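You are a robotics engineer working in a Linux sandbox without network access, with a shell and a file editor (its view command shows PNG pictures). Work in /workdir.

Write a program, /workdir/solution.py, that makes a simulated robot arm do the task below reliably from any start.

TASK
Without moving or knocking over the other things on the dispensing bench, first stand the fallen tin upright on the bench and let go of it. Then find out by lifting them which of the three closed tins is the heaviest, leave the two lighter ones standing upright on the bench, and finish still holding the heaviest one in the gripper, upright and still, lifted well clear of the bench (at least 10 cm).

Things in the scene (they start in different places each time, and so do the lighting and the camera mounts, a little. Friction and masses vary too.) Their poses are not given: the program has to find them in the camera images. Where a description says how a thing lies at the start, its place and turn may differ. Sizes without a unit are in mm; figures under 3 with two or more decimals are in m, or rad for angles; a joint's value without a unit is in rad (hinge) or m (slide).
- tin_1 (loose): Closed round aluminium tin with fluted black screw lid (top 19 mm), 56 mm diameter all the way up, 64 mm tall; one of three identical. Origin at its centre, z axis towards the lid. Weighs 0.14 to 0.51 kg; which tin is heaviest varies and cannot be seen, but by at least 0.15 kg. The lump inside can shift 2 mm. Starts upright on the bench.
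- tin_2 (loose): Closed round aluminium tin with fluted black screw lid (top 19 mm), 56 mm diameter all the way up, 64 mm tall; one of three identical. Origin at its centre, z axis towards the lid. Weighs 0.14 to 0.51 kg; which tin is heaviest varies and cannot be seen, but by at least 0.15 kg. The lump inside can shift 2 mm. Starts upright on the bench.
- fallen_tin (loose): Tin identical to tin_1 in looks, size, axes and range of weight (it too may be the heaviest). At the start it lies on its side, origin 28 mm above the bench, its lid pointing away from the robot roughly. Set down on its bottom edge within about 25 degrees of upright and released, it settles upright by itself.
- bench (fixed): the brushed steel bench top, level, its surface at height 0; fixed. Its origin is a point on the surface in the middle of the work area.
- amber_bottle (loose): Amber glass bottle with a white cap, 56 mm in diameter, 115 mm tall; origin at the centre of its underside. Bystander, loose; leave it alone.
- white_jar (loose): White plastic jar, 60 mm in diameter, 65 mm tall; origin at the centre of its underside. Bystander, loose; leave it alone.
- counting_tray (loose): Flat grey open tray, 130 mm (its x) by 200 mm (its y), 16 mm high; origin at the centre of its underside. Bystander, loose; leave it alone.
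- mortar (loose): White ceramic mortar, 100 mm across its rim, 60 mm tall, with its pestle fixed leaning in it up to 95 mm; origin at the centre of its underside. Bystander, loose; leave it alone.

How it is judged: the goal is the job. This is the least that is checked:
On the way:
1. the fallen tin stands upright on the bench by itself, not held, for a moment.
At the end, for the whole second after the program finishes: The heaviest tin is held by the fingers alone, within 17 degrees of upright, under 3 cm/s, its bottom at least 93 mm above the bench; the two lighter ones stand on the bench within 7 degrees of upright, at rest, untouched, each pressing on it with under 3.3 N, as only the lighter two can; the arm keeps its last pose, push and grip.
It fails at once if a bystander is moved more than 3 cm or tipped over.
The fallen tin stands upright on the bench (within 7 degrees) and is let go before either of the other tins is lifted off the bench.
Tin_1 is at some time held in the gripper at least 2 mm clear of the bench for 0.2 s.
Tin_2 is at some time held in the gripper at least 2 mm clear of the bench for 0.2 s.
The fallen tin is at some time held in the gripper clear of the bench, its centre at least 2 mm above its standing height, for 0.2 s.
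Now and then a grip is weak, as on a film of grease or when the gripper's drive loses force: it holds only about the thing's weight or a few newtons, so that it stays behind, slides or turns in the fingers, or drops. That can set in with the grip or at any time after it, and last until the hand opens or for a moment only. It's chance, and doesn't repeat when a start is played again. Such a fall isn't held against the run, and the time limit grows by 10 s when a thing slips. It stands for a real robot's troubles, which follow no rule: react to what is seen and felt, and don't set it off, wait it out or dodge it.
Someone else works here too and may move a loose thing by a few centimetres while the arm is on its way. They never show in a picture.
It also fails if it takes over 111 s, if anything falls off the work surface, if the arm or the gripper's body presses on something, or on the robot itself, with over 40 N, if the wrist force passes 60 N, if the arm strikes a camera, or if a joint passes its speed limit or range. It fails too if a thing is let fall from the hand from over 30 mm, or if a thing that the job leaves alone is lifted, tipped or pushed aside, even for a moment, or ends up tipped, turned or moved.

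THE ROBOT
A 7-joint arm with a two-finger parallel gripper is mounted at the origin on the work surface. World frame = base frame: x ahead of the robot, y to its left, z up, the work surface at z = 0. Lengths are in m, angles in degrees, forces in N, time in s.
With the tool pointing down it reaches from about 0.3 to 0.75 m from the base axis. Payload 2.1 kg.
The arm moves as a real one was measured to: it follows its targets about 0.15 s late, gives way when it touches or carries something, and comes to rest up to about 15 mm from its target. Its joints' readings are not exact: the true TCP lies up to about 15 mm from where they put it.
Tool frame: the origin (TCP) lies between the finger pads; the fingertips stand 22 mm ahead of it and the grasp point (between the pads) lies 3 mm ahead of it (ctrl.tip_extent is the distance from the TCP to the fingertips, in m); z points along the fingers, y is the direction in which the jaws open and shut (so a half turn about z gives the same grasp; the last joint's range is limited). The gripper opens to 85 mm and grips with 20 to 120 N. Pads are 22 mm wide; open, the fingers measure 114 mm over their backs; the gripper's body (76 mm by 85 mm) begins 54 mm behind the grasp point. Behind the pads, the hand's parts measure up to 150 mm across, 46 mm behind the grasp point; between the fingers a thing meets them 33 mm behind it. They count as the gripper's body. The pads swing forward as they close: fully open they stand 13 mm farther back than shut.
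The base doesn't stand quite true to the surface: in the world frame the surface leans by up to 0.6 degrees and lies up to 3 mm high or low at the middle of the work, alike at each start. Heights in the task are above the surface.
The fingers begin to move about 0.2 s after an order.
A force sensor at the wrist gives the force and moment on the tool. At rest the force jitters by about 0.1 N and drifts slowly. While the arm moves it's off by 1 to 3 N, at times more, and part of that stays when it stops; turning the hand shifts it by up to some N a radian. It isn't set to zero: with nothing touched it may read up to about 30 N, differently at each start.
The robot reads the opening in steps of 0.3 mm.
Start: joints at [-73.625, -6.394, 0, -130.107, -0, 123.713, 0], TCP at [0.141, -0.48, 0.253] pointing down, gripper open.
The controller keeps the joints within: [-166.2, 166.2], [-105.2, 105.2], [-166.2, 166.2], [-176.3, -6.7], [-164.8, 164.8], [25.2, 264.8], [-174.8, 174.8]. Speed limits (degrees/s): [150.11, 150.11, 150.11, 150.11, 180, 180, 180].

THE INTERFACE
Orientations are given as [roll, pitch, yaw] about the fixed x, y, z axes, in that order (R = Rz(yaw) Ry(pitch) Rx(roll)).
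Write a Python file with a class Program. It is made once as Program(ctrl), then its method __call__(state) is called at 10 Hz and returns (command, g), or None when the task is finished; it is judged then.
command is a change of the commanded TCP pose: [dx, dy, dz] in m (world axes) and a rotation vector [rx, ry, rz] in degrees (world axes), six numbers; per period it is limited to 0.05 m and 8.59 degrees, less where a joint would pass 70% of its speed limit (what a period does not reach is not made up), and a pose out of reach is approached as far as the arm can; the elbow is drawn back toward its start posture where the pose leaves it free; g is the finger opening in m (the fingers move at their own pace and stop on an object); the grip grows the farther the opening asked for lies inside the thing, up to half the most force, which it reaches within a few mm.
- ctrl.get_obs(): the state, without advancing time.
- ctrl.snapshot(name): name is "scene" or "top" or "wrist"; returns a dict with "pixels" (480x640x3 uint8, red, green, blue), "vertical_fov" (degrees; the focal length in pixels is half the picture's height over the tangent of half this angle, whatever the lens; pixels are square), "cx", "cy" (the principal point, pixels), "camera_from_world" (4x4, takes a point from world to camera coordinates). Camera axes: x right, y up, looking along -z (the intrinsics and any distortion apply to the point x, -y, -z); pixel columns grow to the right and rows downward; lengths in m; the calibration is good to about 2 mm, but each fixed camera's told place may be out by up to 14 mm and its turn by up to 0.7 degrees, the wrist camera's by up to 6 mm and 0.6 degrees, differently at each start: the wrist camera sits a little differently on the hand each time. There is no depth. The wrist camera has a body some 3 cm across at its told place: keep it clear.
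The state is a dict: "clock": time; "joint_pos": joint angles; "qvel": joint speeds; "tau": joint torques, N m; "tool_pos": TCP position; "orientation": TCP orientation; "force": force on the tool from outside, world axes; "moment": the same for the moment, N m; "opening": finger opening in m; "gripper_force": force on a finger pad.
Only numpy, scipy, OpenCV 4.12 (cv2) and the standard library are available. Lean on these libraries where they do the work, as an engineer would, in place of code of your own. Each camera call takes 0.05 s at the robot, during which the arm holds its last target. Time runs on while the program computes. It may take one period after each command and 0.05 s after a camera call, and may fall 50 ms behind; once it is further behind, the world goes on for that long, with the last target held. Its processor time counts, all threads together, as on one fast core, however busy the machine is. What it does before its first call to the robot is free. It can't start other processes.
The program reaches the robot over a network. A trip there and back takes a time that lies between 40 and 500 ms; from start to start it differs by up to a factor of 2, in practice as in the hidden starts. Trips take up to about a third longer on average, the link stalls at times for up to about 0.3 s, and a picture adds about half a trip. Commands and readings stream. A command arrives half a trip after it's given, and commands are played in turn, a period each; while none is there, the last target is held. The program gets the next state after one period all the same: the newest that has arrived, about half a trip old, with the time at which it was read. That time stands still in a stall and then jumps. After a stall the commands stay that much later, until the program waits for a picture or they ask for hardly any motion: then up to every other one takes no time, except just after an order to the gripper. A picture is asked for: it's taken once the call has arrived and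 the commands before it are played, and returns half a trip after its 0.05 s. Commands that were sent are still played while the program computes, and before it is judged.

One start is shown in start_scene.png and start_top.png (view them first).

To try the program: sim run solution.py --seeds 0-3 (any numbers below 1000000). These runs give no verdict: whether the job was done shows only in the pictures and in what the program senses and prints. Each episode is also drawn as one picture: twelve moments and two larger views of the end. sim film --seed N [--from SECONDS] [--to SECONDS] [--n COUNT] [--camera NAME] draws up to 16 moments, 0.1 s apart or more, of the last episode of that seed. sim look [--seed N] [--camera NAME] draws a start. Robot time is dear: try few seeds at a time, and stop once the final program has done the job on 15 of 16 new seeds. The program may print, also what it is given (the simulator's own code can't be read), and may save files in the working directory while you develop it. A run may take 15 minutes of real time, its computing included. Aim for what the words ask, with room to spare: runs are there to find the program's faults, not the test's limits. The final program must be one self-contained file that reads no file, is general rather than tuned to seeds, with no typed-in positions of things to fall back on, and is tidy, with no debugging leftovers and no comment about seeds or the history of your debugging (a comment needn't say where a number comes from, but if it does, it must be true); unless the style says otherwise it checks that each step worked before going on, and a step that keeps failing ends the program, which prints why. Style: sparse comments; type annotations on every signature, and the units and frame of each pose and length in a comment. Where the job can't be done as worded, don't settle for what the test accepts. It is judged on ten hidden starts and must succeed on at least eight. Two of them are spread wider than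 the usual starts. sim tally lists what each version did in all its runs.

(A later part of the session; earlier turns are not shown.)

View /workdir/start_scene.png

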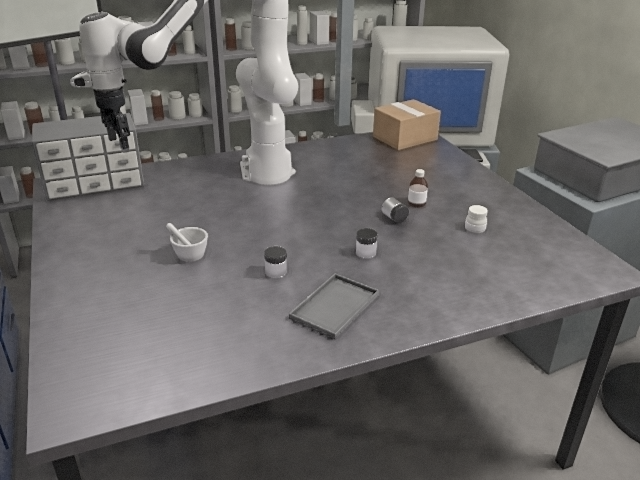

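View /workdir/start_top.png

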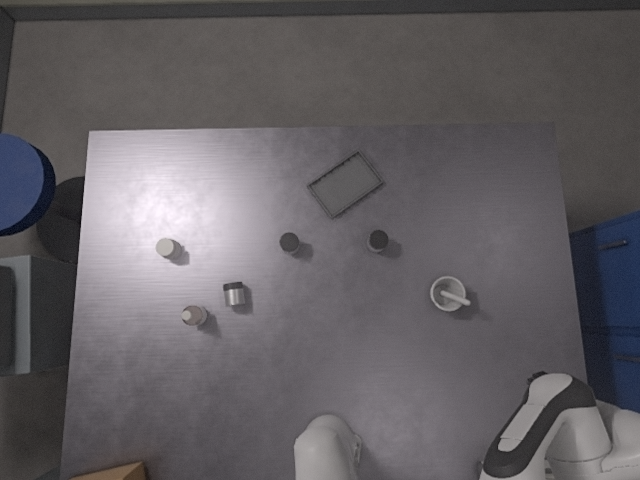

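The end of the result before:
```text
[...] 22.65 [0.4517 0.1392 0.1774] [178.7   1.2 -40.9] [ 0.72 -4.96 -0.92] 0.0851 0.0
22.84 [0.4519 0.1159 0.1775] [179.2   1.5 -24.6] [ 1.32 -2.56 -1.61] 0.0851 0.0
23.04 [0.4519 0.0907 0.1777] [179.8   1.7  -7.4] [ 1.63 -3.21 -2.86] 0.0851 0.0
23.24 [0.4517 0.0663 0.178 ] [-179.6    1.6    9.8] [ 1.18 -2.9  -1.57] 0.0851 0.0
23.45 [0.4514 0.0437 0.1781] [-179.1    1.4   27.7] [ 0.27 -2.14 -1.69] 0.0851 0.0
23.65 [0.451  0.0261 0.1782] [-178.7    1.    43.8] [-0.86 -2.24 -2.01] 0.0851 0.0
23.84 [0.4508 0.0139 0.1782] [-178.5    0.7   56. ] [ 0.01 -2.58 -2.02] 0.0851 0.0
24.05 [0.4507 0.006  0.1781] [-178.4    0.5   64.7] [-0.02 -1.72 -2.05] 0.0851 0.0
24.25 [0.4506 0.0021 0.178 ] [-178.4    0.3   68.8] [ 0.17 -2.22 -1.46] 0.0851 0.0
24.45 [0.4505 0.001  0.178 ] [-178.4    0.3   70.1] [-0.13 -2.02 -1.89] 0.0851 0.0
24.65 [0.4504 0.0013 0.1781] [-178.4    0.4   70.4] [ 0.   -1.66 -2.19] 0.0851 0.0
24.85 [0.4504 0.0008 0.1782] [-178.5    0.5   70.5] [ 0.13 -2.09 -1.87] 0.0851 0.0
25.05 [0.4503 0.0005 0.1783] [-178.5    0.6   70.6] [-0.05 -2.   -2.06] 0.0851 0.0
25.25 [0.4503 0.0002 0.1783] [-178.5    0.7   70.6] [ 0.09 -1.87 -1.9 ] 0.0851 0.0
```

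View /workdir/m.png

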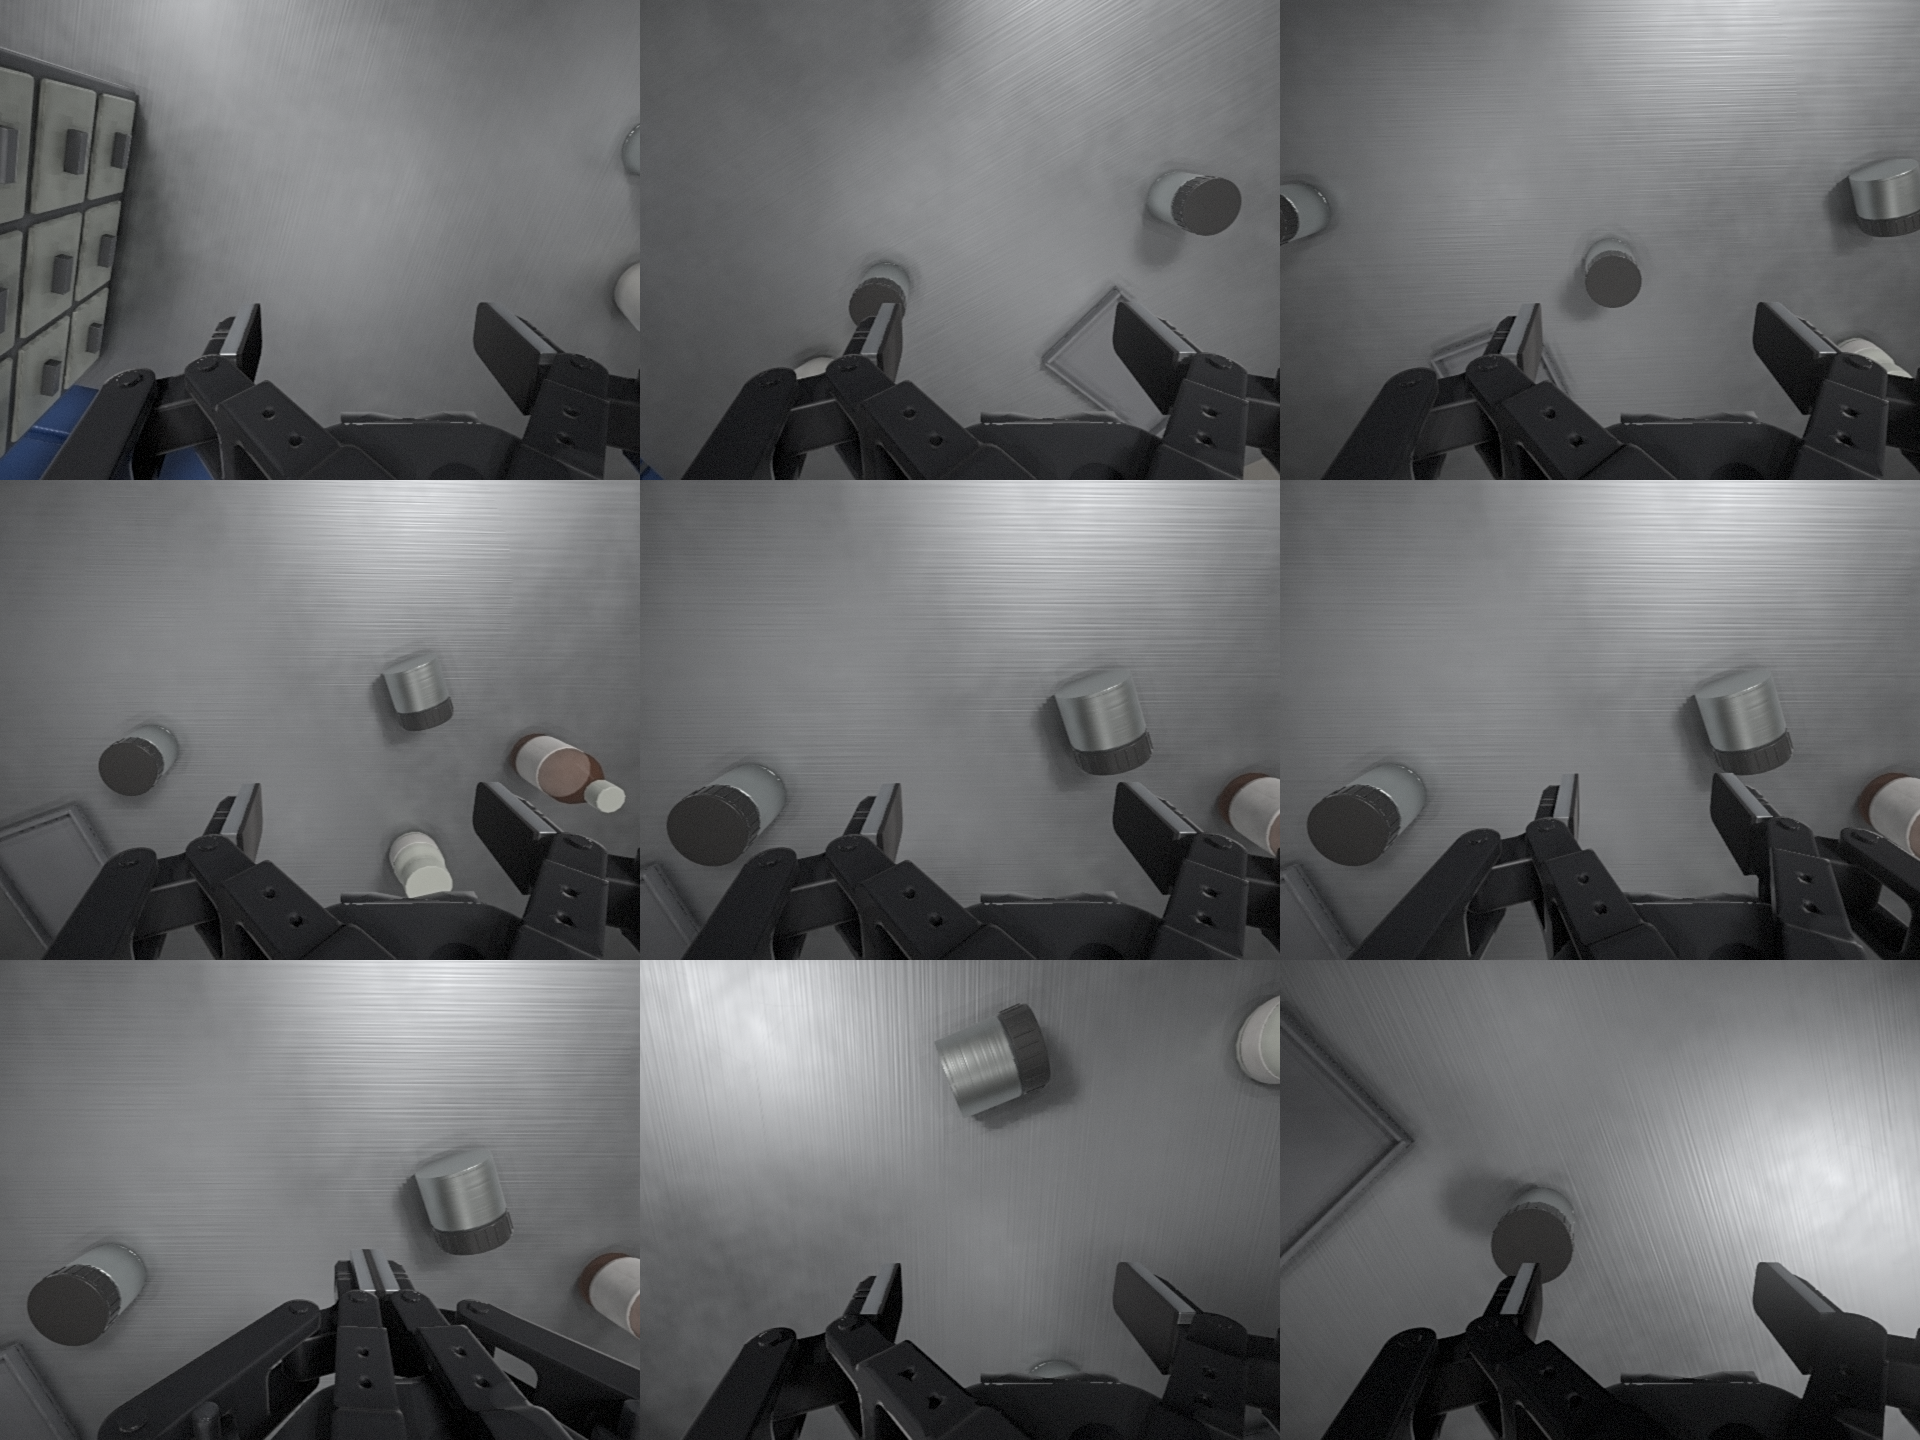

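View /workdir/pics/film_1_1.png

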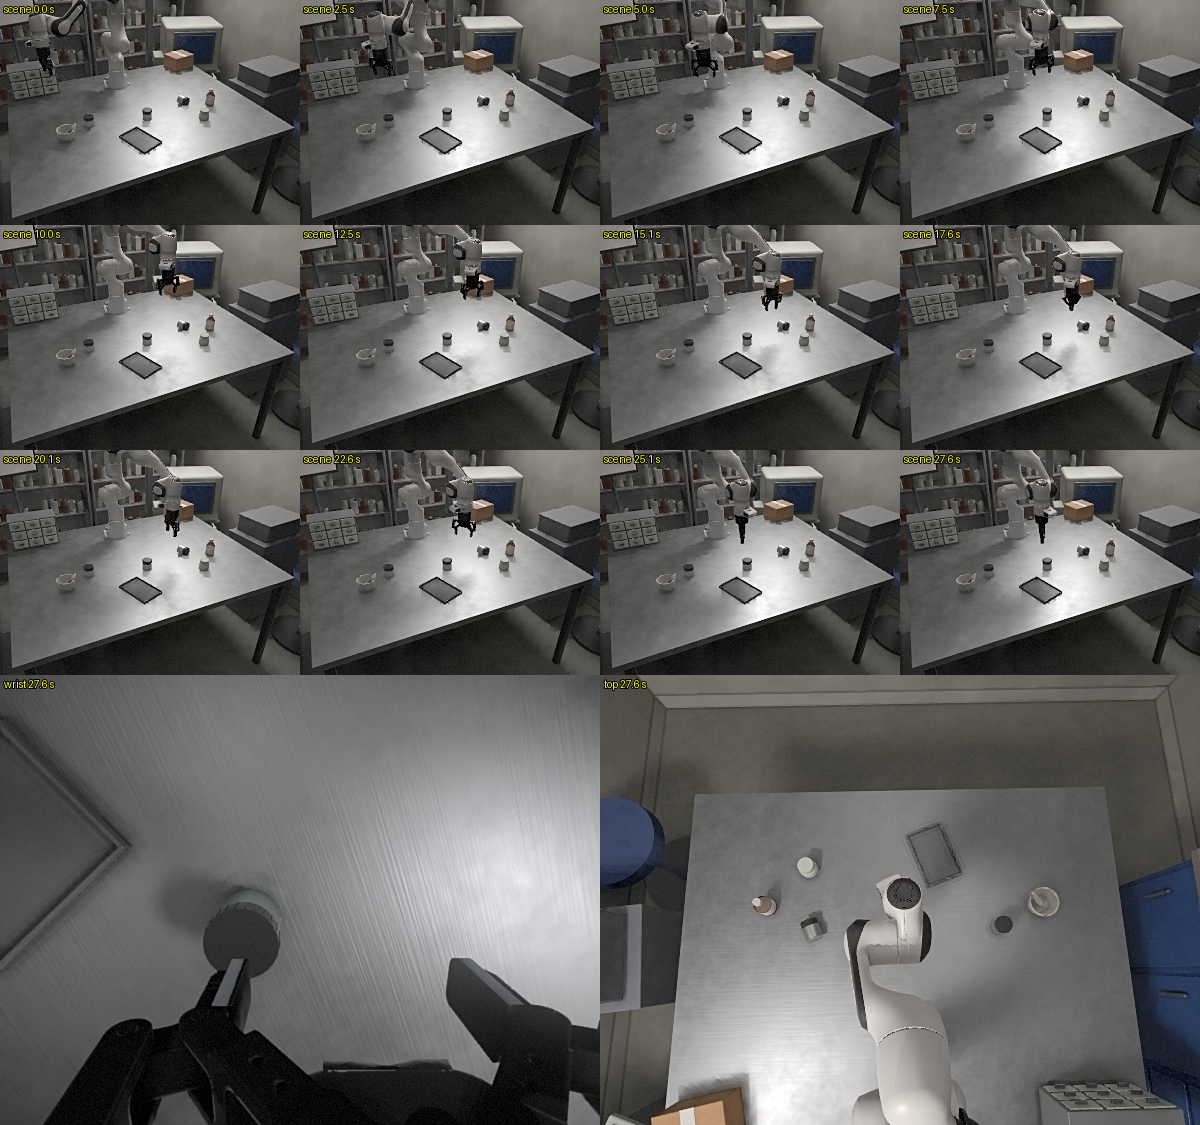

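```bash
cd /workdir; cat > grab.py <<'E'
import pickle, os
class Program:
    def __init__(s,c): s.c=c
    def __call__(s,st):
        d={n:s.c.snapshot(n) for n in ('top','scene','wrist')}; d['st']=dict(st)
        k=int(abs(d['top']['cx'])*1e6)%1000000
        print(k, s.c.get_obs()['clock'], st['tool_pos'], st['force'])
        pickle.dump(d,open(f'd/start_{k}.pkl','wb'))
E
time sim run grab.py --seeds 0-23 > grab.log; grep -v -e peaks -e printed -e drawn grab.log
```

```text
seed 0: ran (2.25 s)
    753282 0.8583 [ 0.14092805 -0.4796033   0.25082269] [ 2.56910254  4.83607064 -8.0939277 ]
seed 1: ran (2.15 s)
    753282 0.7667 [ 0.14092784 -0.47960402  0.25082062] [ 0.69206155 -4.68290967 -2.08908598]
seed 2: ran (2.2 s)
    753282 0.8167 [ 0.14093069 -0.479605    0.25082203] [-0.19299479 -1.7248373  -6.96529547]
seed 3: ran (2.3 s)
    753282 0.9083 [ 0.1409287  -0.47960439  0.25082179] [2.30470721 0.04325159 0.31781098]
seed 4: ran (2.28 s)
    753282 0.8833 [ 0.14092922 -0.47960516  0.25082259] [-5.79545723 -0.53249563 -1.72557724]
seed 5: ran (2.44 s)
    753282 1.025 [ 0.14092824 -0.47960169  0.25082067] [ 1.06432603 -5.6727861  -1.12450721]
seed 6: ran (2.38 s)
    753282 0.95 [ 0.14092599 -0.47960585  0.25082309] [-2.48241122  6.46789341  0.71158235]
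seed 7: ran (2.1 s)
    753282 0.7333 [ 0.14092593 -0.47960186  0.25081856] [ 1.36568932 -4.53644338  0.4902246 ]
seed 8: ran (2.0 s)
    753282 0.6417 [ 0.14092667 -0.47960719  0.25082383] [-0.12388477  0.16907995  4.12498672]
seed 9: ran (2.38 s)
    753282 0.9667 [ 0.14093246 -0.47960661  0.25082652] [-2.50959581 -1.67288111 -3.52336121]
seed 10: ran (2.17 s)
    753282 0.7917 [ 0.14092834 -0.47960443  0.25082076] [1.67441221 8.42245117 4.90804193]
seed 11: ran (1.99 s)
    753282 0.6333 [ 0.14092757 -0.47960263  0.25081896] [-3.80041766  2.45509621 -2.9422465 ]
seed 12: ran (1.99 s)
    753282 0.6333 [ 0.14092878 -0.47960389  0.25082088] [ 2.09230415  6.29915744 -1.61612561]
seed 13: ran (2.05 s)
    753282 0.6917 [ 0.14092967 -0.47960463  0.25082321] [-1.30533214 11.0378514   3.10428994]
seed 14: ran (2.46 s)
    753282 1.05 [ 0.14092447 -0.4796056   0.25082111] [ 3.14626954  2.36239962 -1.29868598]
seed 15: ran (2.11 s)
    753282 0.725 [ 0.14092545 -0.47960621  0.25082278] [-1.05347266 -0.99680881  2.15853947]
seed 16: ran (2.13 s)
    753282 0.7583 [ 0.14092944 -0.4796031   0.25081908] [ 2.8224453  -0.68611622  3.04229567]
seed 17: ran (2.35 s)
    753282 0.9417 [ 0.14092811 -0.479608    0.25082434] [ 6.3208815   0.84945533 -2.21431746]
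seed 18: ran (2.31 s)
    753282 0.9 [ 0.14092746 -0.4796031   0.25082059] [-2.70657285 -4.48996579  0.34459655]
seed 19: ran (2.07 s)
    753282 0.7 [ 0.14092559 -0.47960523  0.25082277] [-2.09957358 -5.26927413  5.46387617]
seed 20: ran (2.03 s)
    753282 0.6667 [ 0.14092659 -0.47960352  0.25082075] [ 5.41008938 -1.1969336   1.01365203]
seed 21: ran (2.19 s)
    753282 0.8083 [ 0.14092889 -0.47960384  0.25082216] [-3.20007444  2.93055634 -0.4110408 ]
seed 22: ran (2.29 s)
    753282 0.9 [ 0.14092873 -0.47960303  0.25081949] [-2.06331795 -5.26005901 -9.19226316]
seed 23: ran (2.21 s)
    753282 0.8333 [ 0.1409276  -0.47960326  0.25082045] [-6.56739591  4.068358   -0.70909069]
24 run

real	0m41.016s
user	0m0.041s
sys	0m0.009s
```

```bash
cd /workdir; rm d/start_*; sed -i "s/k=int.*/k=int(abs(st['force'][0])*1e8)%1000000/" grab.py; sim run grab.py --seeds 0-23 > grab.log
python3 - <<'E'
import re,os,pickle,numpy as np,cv2
from scipy.spatial.transform import Rotation as Ro
np.set_printoptions(precision=4,suppress=True,linewidth=170)
t=open('grab.log').read()
for s,k in re.findall(r'seed (\d+): ran.*?printed:\s+(\d+)',t,re.S): os.rename(f'd/start_{k}.pkl',f'd/s{s}.pkl')
D=[pickle.load(open(f'd/s{s}.pkl','rb')) for s in range(24)]
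for d in D[:10]:
    o=d['st'];T=np.eye(4);T[:3,:3]=Ro.from_euler('xyz',o['orientation'],degrees=True).as_matrix();T[:3,3]=o['tool_pos']
    X=np.linalg.inv(T)@np.linalg.inv(d['wrist']['camera_from_world'])
    print(X[:3,3],X[:3,2],X[:3,0],d['wrist']['vertical_fov'],np.linalg.inv(d['top']['camera_from_world'])[:3,3])
def rect(p,h):
    f=240/np.tan(np.radians(p['vertical_fov']/2));K=np.array([[f,0,p['cx']],[0,f,p['cy']],[0,0,1]])
    P=K@np.diag([1,-1,-1])@p['camera_from_world'][:3]
    A=np.array([[0,-.0025,.9],[-.0025,0,.6],[0,0,h],[0,0,1]])
    im=cv2.warpPerspective(p['pixels'][...,::-1].copy(),P@A,(480,280),flags=cv2.INTER_LINEAR|cv2.WARP_INVERSE_MAP)
    return im
im=[rect(d['top'],.04) for d in D]
cv2.imwrite('m.png',np.vstack([np.hstack(im[i:i+4]) for i in range(0,24,4)]))
im=[d['scene']['pixels'][130:360,100:580,::-1] for d in D]
cv2.imwrite('m2.png',np.vstack([np.hstack(im[i:i+4]) for i in range(0,24,4)]))
im=[d['wrist']['pixels'][260:480,140:620,::-1] for d in D]
cv2.imwrite('m3.png',np.vstack([np.hstack(im[i:i+4]) for i in range(0,24,4)]))
E
```

View /workdir/m.png

View /workdir/m2.png

View /workdir/m3.png

```text
[-0.0686  0.025  -0.1214] [-0.2699  0.0008 -0.9629] [ 0.0008 -1.     -0.001 ] 67.8949801362451 [0.3383 0.0046 1.1804]
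[-0.0686  0.025  -0.1214] [-0.2699  0.0008 -0.9629] [ 0.0008 -1.     -0.001 ] 67.8949801362451 [0.311  0.0182 1.1952]
[-0.0686  0.025  -0.1214] [-0.2699  0.0008 -0.9629] [ 0.0008 -1.     -0.001 ] 67.8949801362451 [0.3295 0.0313 1.2095]
[-0.0686  0.025  -0.1214] [-0.2699  0.0007 -0.9629] [ 0.0008 -1.     -0.001 ] 67.8949801362451 [0.3416 0.015  1.2086]
[-0.0686  0.025  -0.1214] [-0.2699  0.0007 -0.9629] [ 0.0008 -1.     -0.001 ] 67.8949801362451 [0.3137 0.0039 1.1951]
[-0.0686  0.025  -0.1214] [-0.2699  0.0007 -0.9629] [ 0.0008 -1.     -0.001 ] 67.8949801362451 [0.3251 0.0274 1.1851]
[-0.0686  0.025  -0.1214] [-0.2699  0.0008 -0.9629] [ 0.0008 -1.     -0.001 ] 67.8949801362451 [0.3487 0.0034 1.1931]
[-0.0686  0.025  -0.1214] [-0.2699  0.0008 -0.9629] [ 0.0008 -1.     -0.001 ] 67.8949801362451 [0.3057 0.0046 1.1813]
[-0.0686  0.025  -0.1214] [-0.2699  0.0008 -0.9629] [ 0.0008 -1.     -0.001 ] 67.8949801362451 [0.3469 0.0202 1.1977]
[-0.0686  0.025  -0.1214] [-0.2699  0.0008 -0.9629] [ 0.0008 -1.     -0.001 ] 67.8949801362451 [0.3306 0.0193 1.2038]
```

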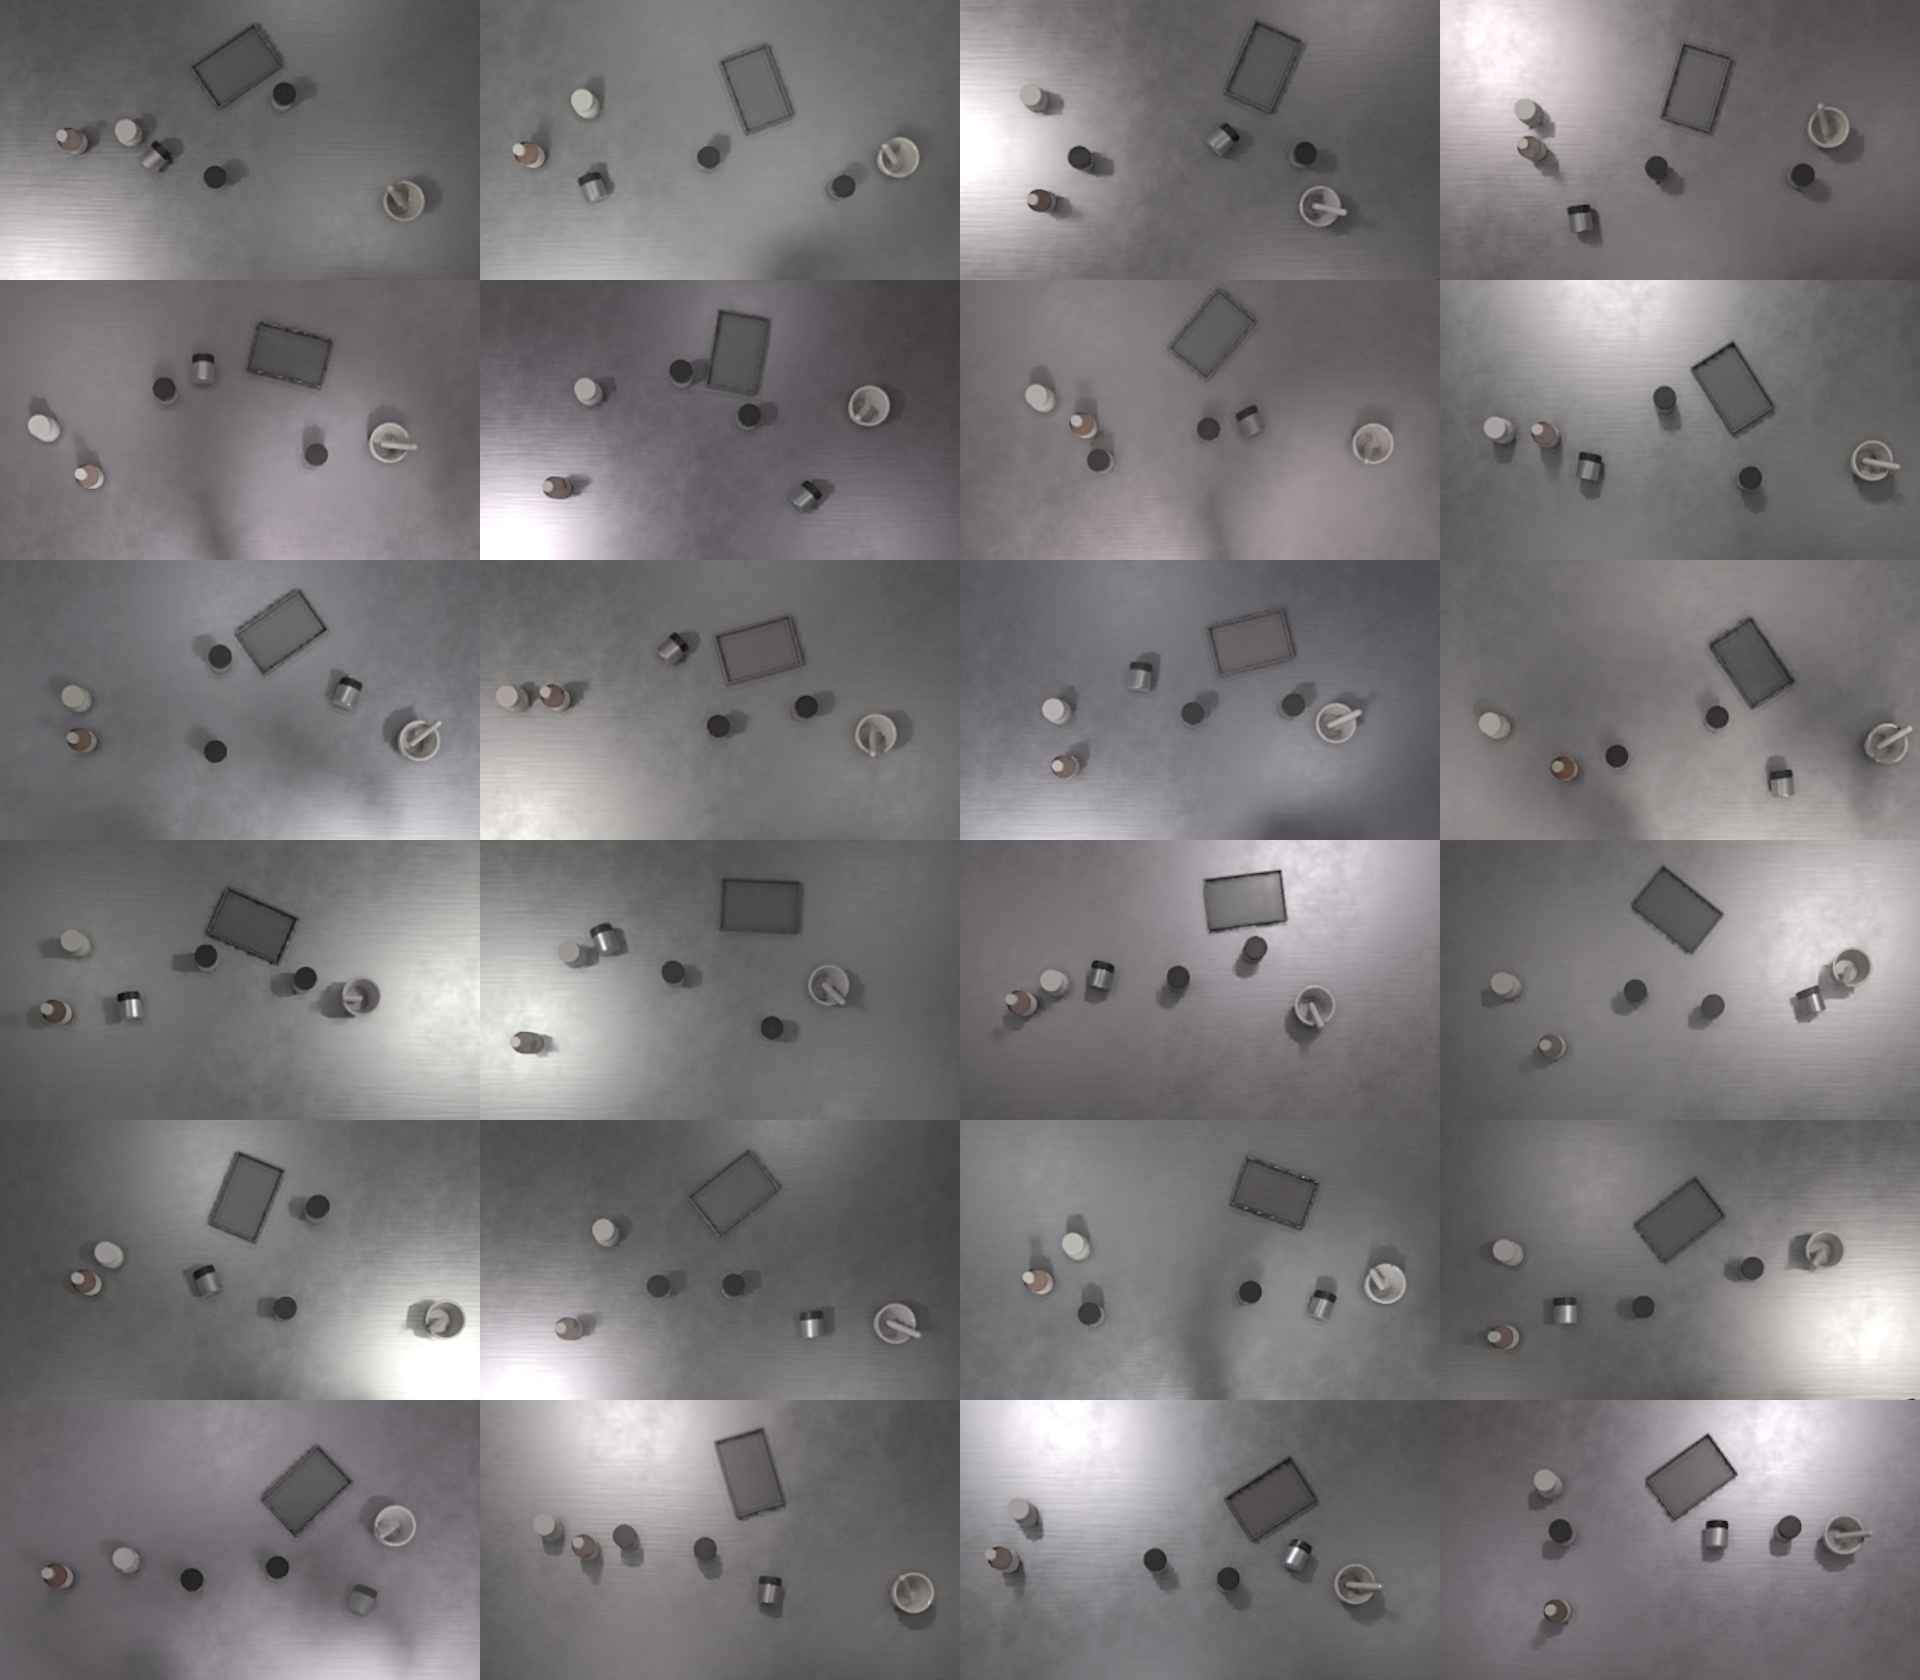

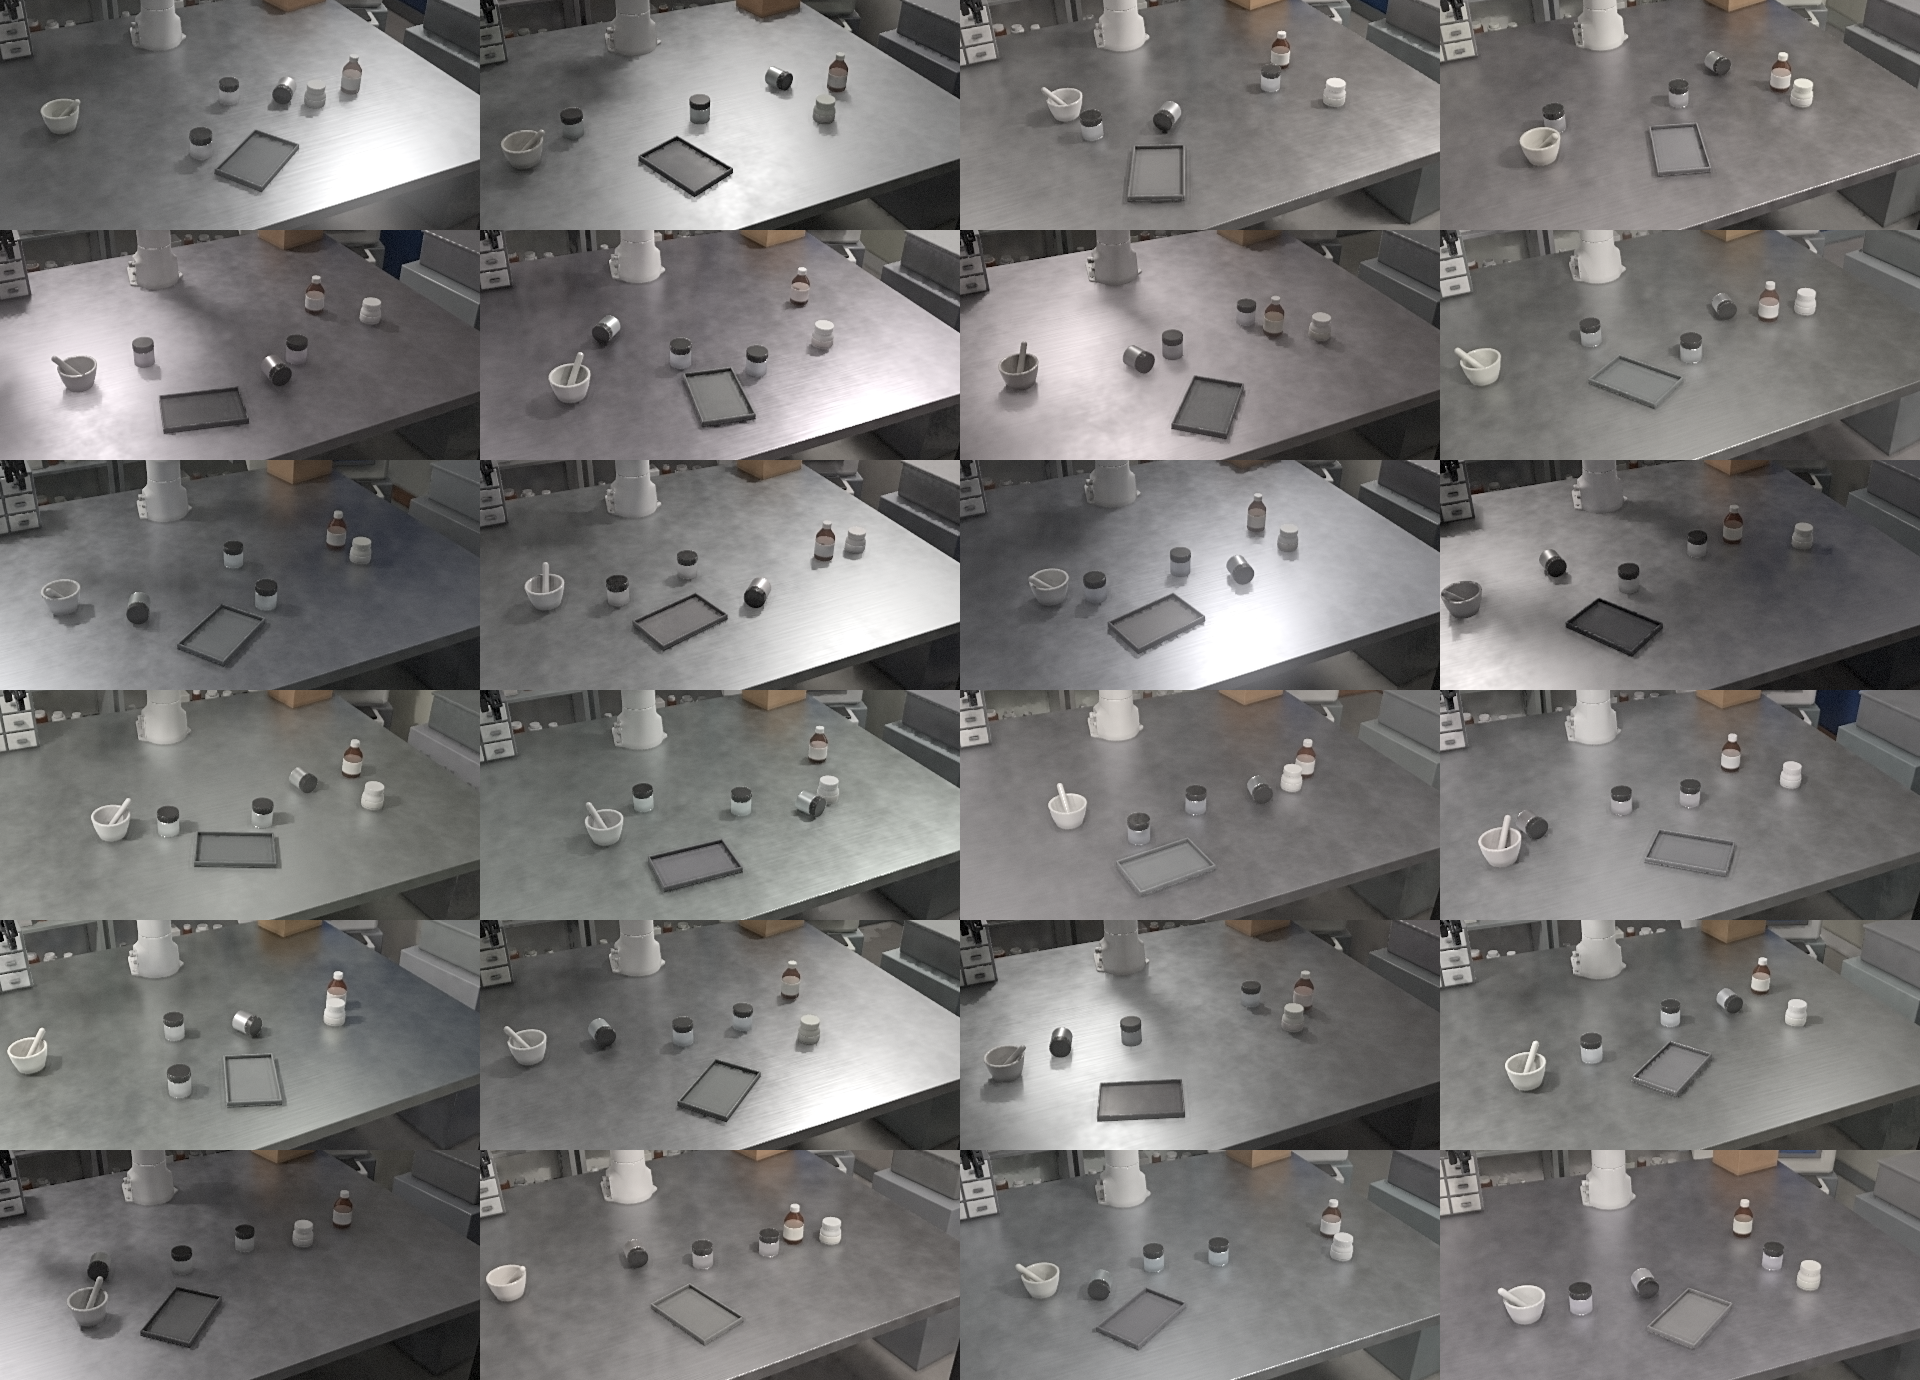

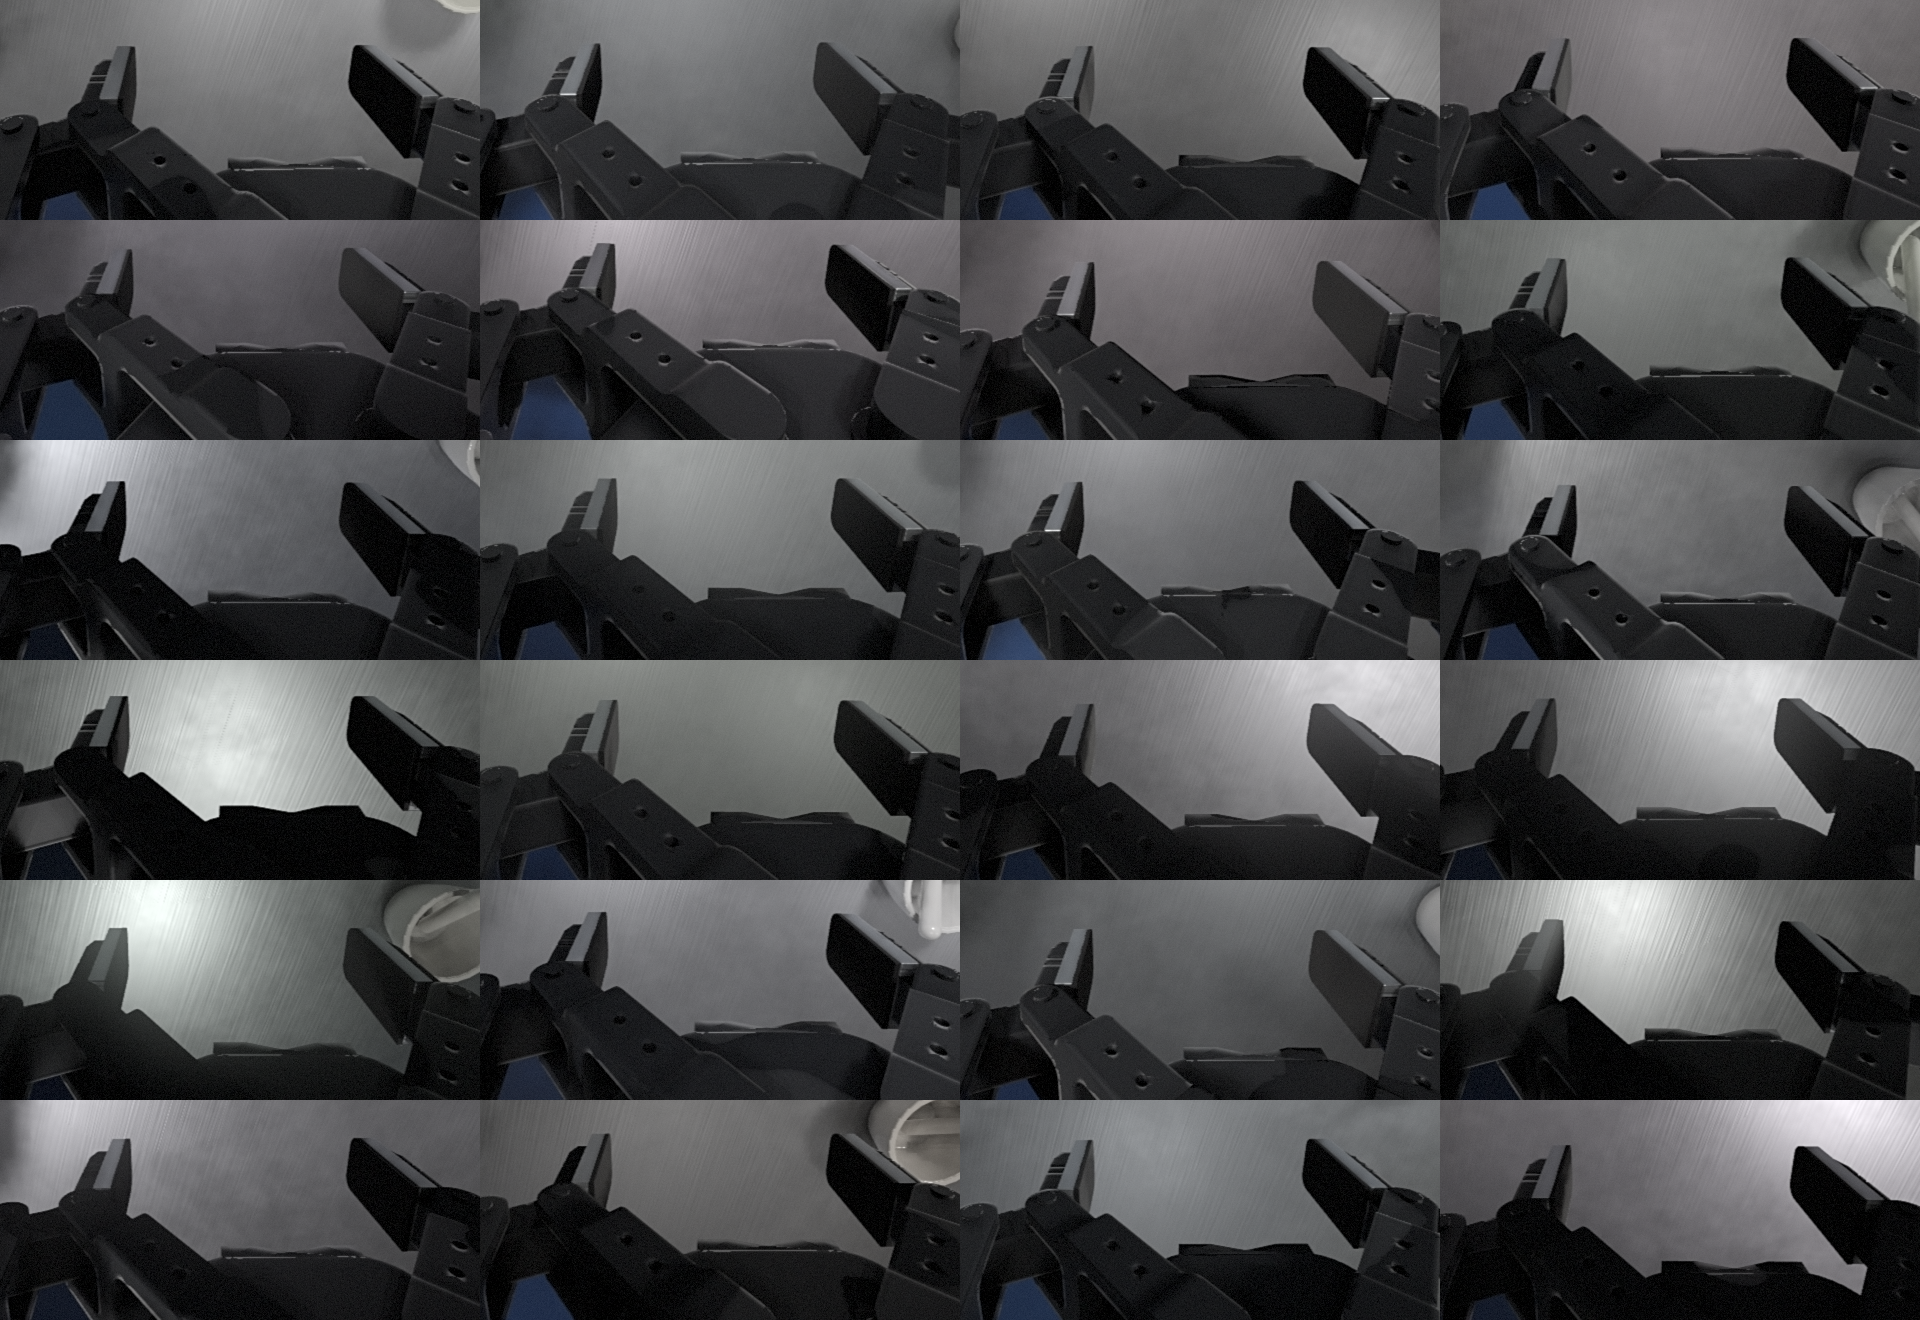

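```bash
cd /workdir; cat > k.py <<'E'
import numpy as np,pickle,cv2
from scipy.spatial.transform import Rotation as Ro
np.set_printoptions(precision=4,suppress=True,linewidth=170)
log,pics=pickle.load(open('d/probe0.pkl','rb'))
DH=[(0,.333,0),(0,0,-90),(0,.316,90),(.0825,0,90),(-.0825,.384,-90),(0,0,90),(.088,0,90)]
def fk(q):
    T=np.eye(4)
    for (a,d,al),t in zip(DH,np.radians(q)):
        ca,sa=np.cos(np.radians(al)),np.sin(np.radians(al));c,s=np.cos(t),np.sin(t)
        T=T@np.array([[c,-s,0,a],[s*ca,c*ca,-sa,-sa*d],[s*sa,c*sa,ca,ca*d],[0,0,0,1]])
    return T
for o in log[::50]:
    T=np.eye(4);T[:3,:3]=Ro.from_euler('xyz',o['orientation'],degrees=True).as_matrix();T[:3,3]=o['tool_pos']
    X=np.linalg.inv(fk(o['joint_pos']))@T;print(X[:3,3],Ro.from_matrix(X[:3,:3]).as_rotvec(degrees=True))
D=[pickle.load(open(f'd/s{s}.pkl','rb')) for s in range(24)]
z=lambda im,k:cv2.resize(im[...,::-1],None,fx=k,fy=k,interpolation=cv2.INTER_CUBIC)
W=[p['pixels'] for n,p,o in pics if n=='wrist']
a=z(W[3][150:430,320:640],3); b=z(D[2]['wrist']['pixels'][280:420,180:580],3)[:,:]; c=z(D[7]['scene']['pixels'][170:310,140:540],3)
cv2.imwrite('m.png',np.hstack([a,np.vstack([b,c])]))
E
python3 k.py
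```

View /workdir/m.png

```text
[ 0.     -0.      0.2584] [ 0. -0.  0.]
[ 0.     -0.      0.2584] [ 0.  0. -0.]
[-0.     -0.      0.2584] [ 0. -0.  0.]
[-0.     -0.      0.2584] [ 0. -0.  0.]
[-0.     -0.      0.2584] [ 0. -0.  0.]
```

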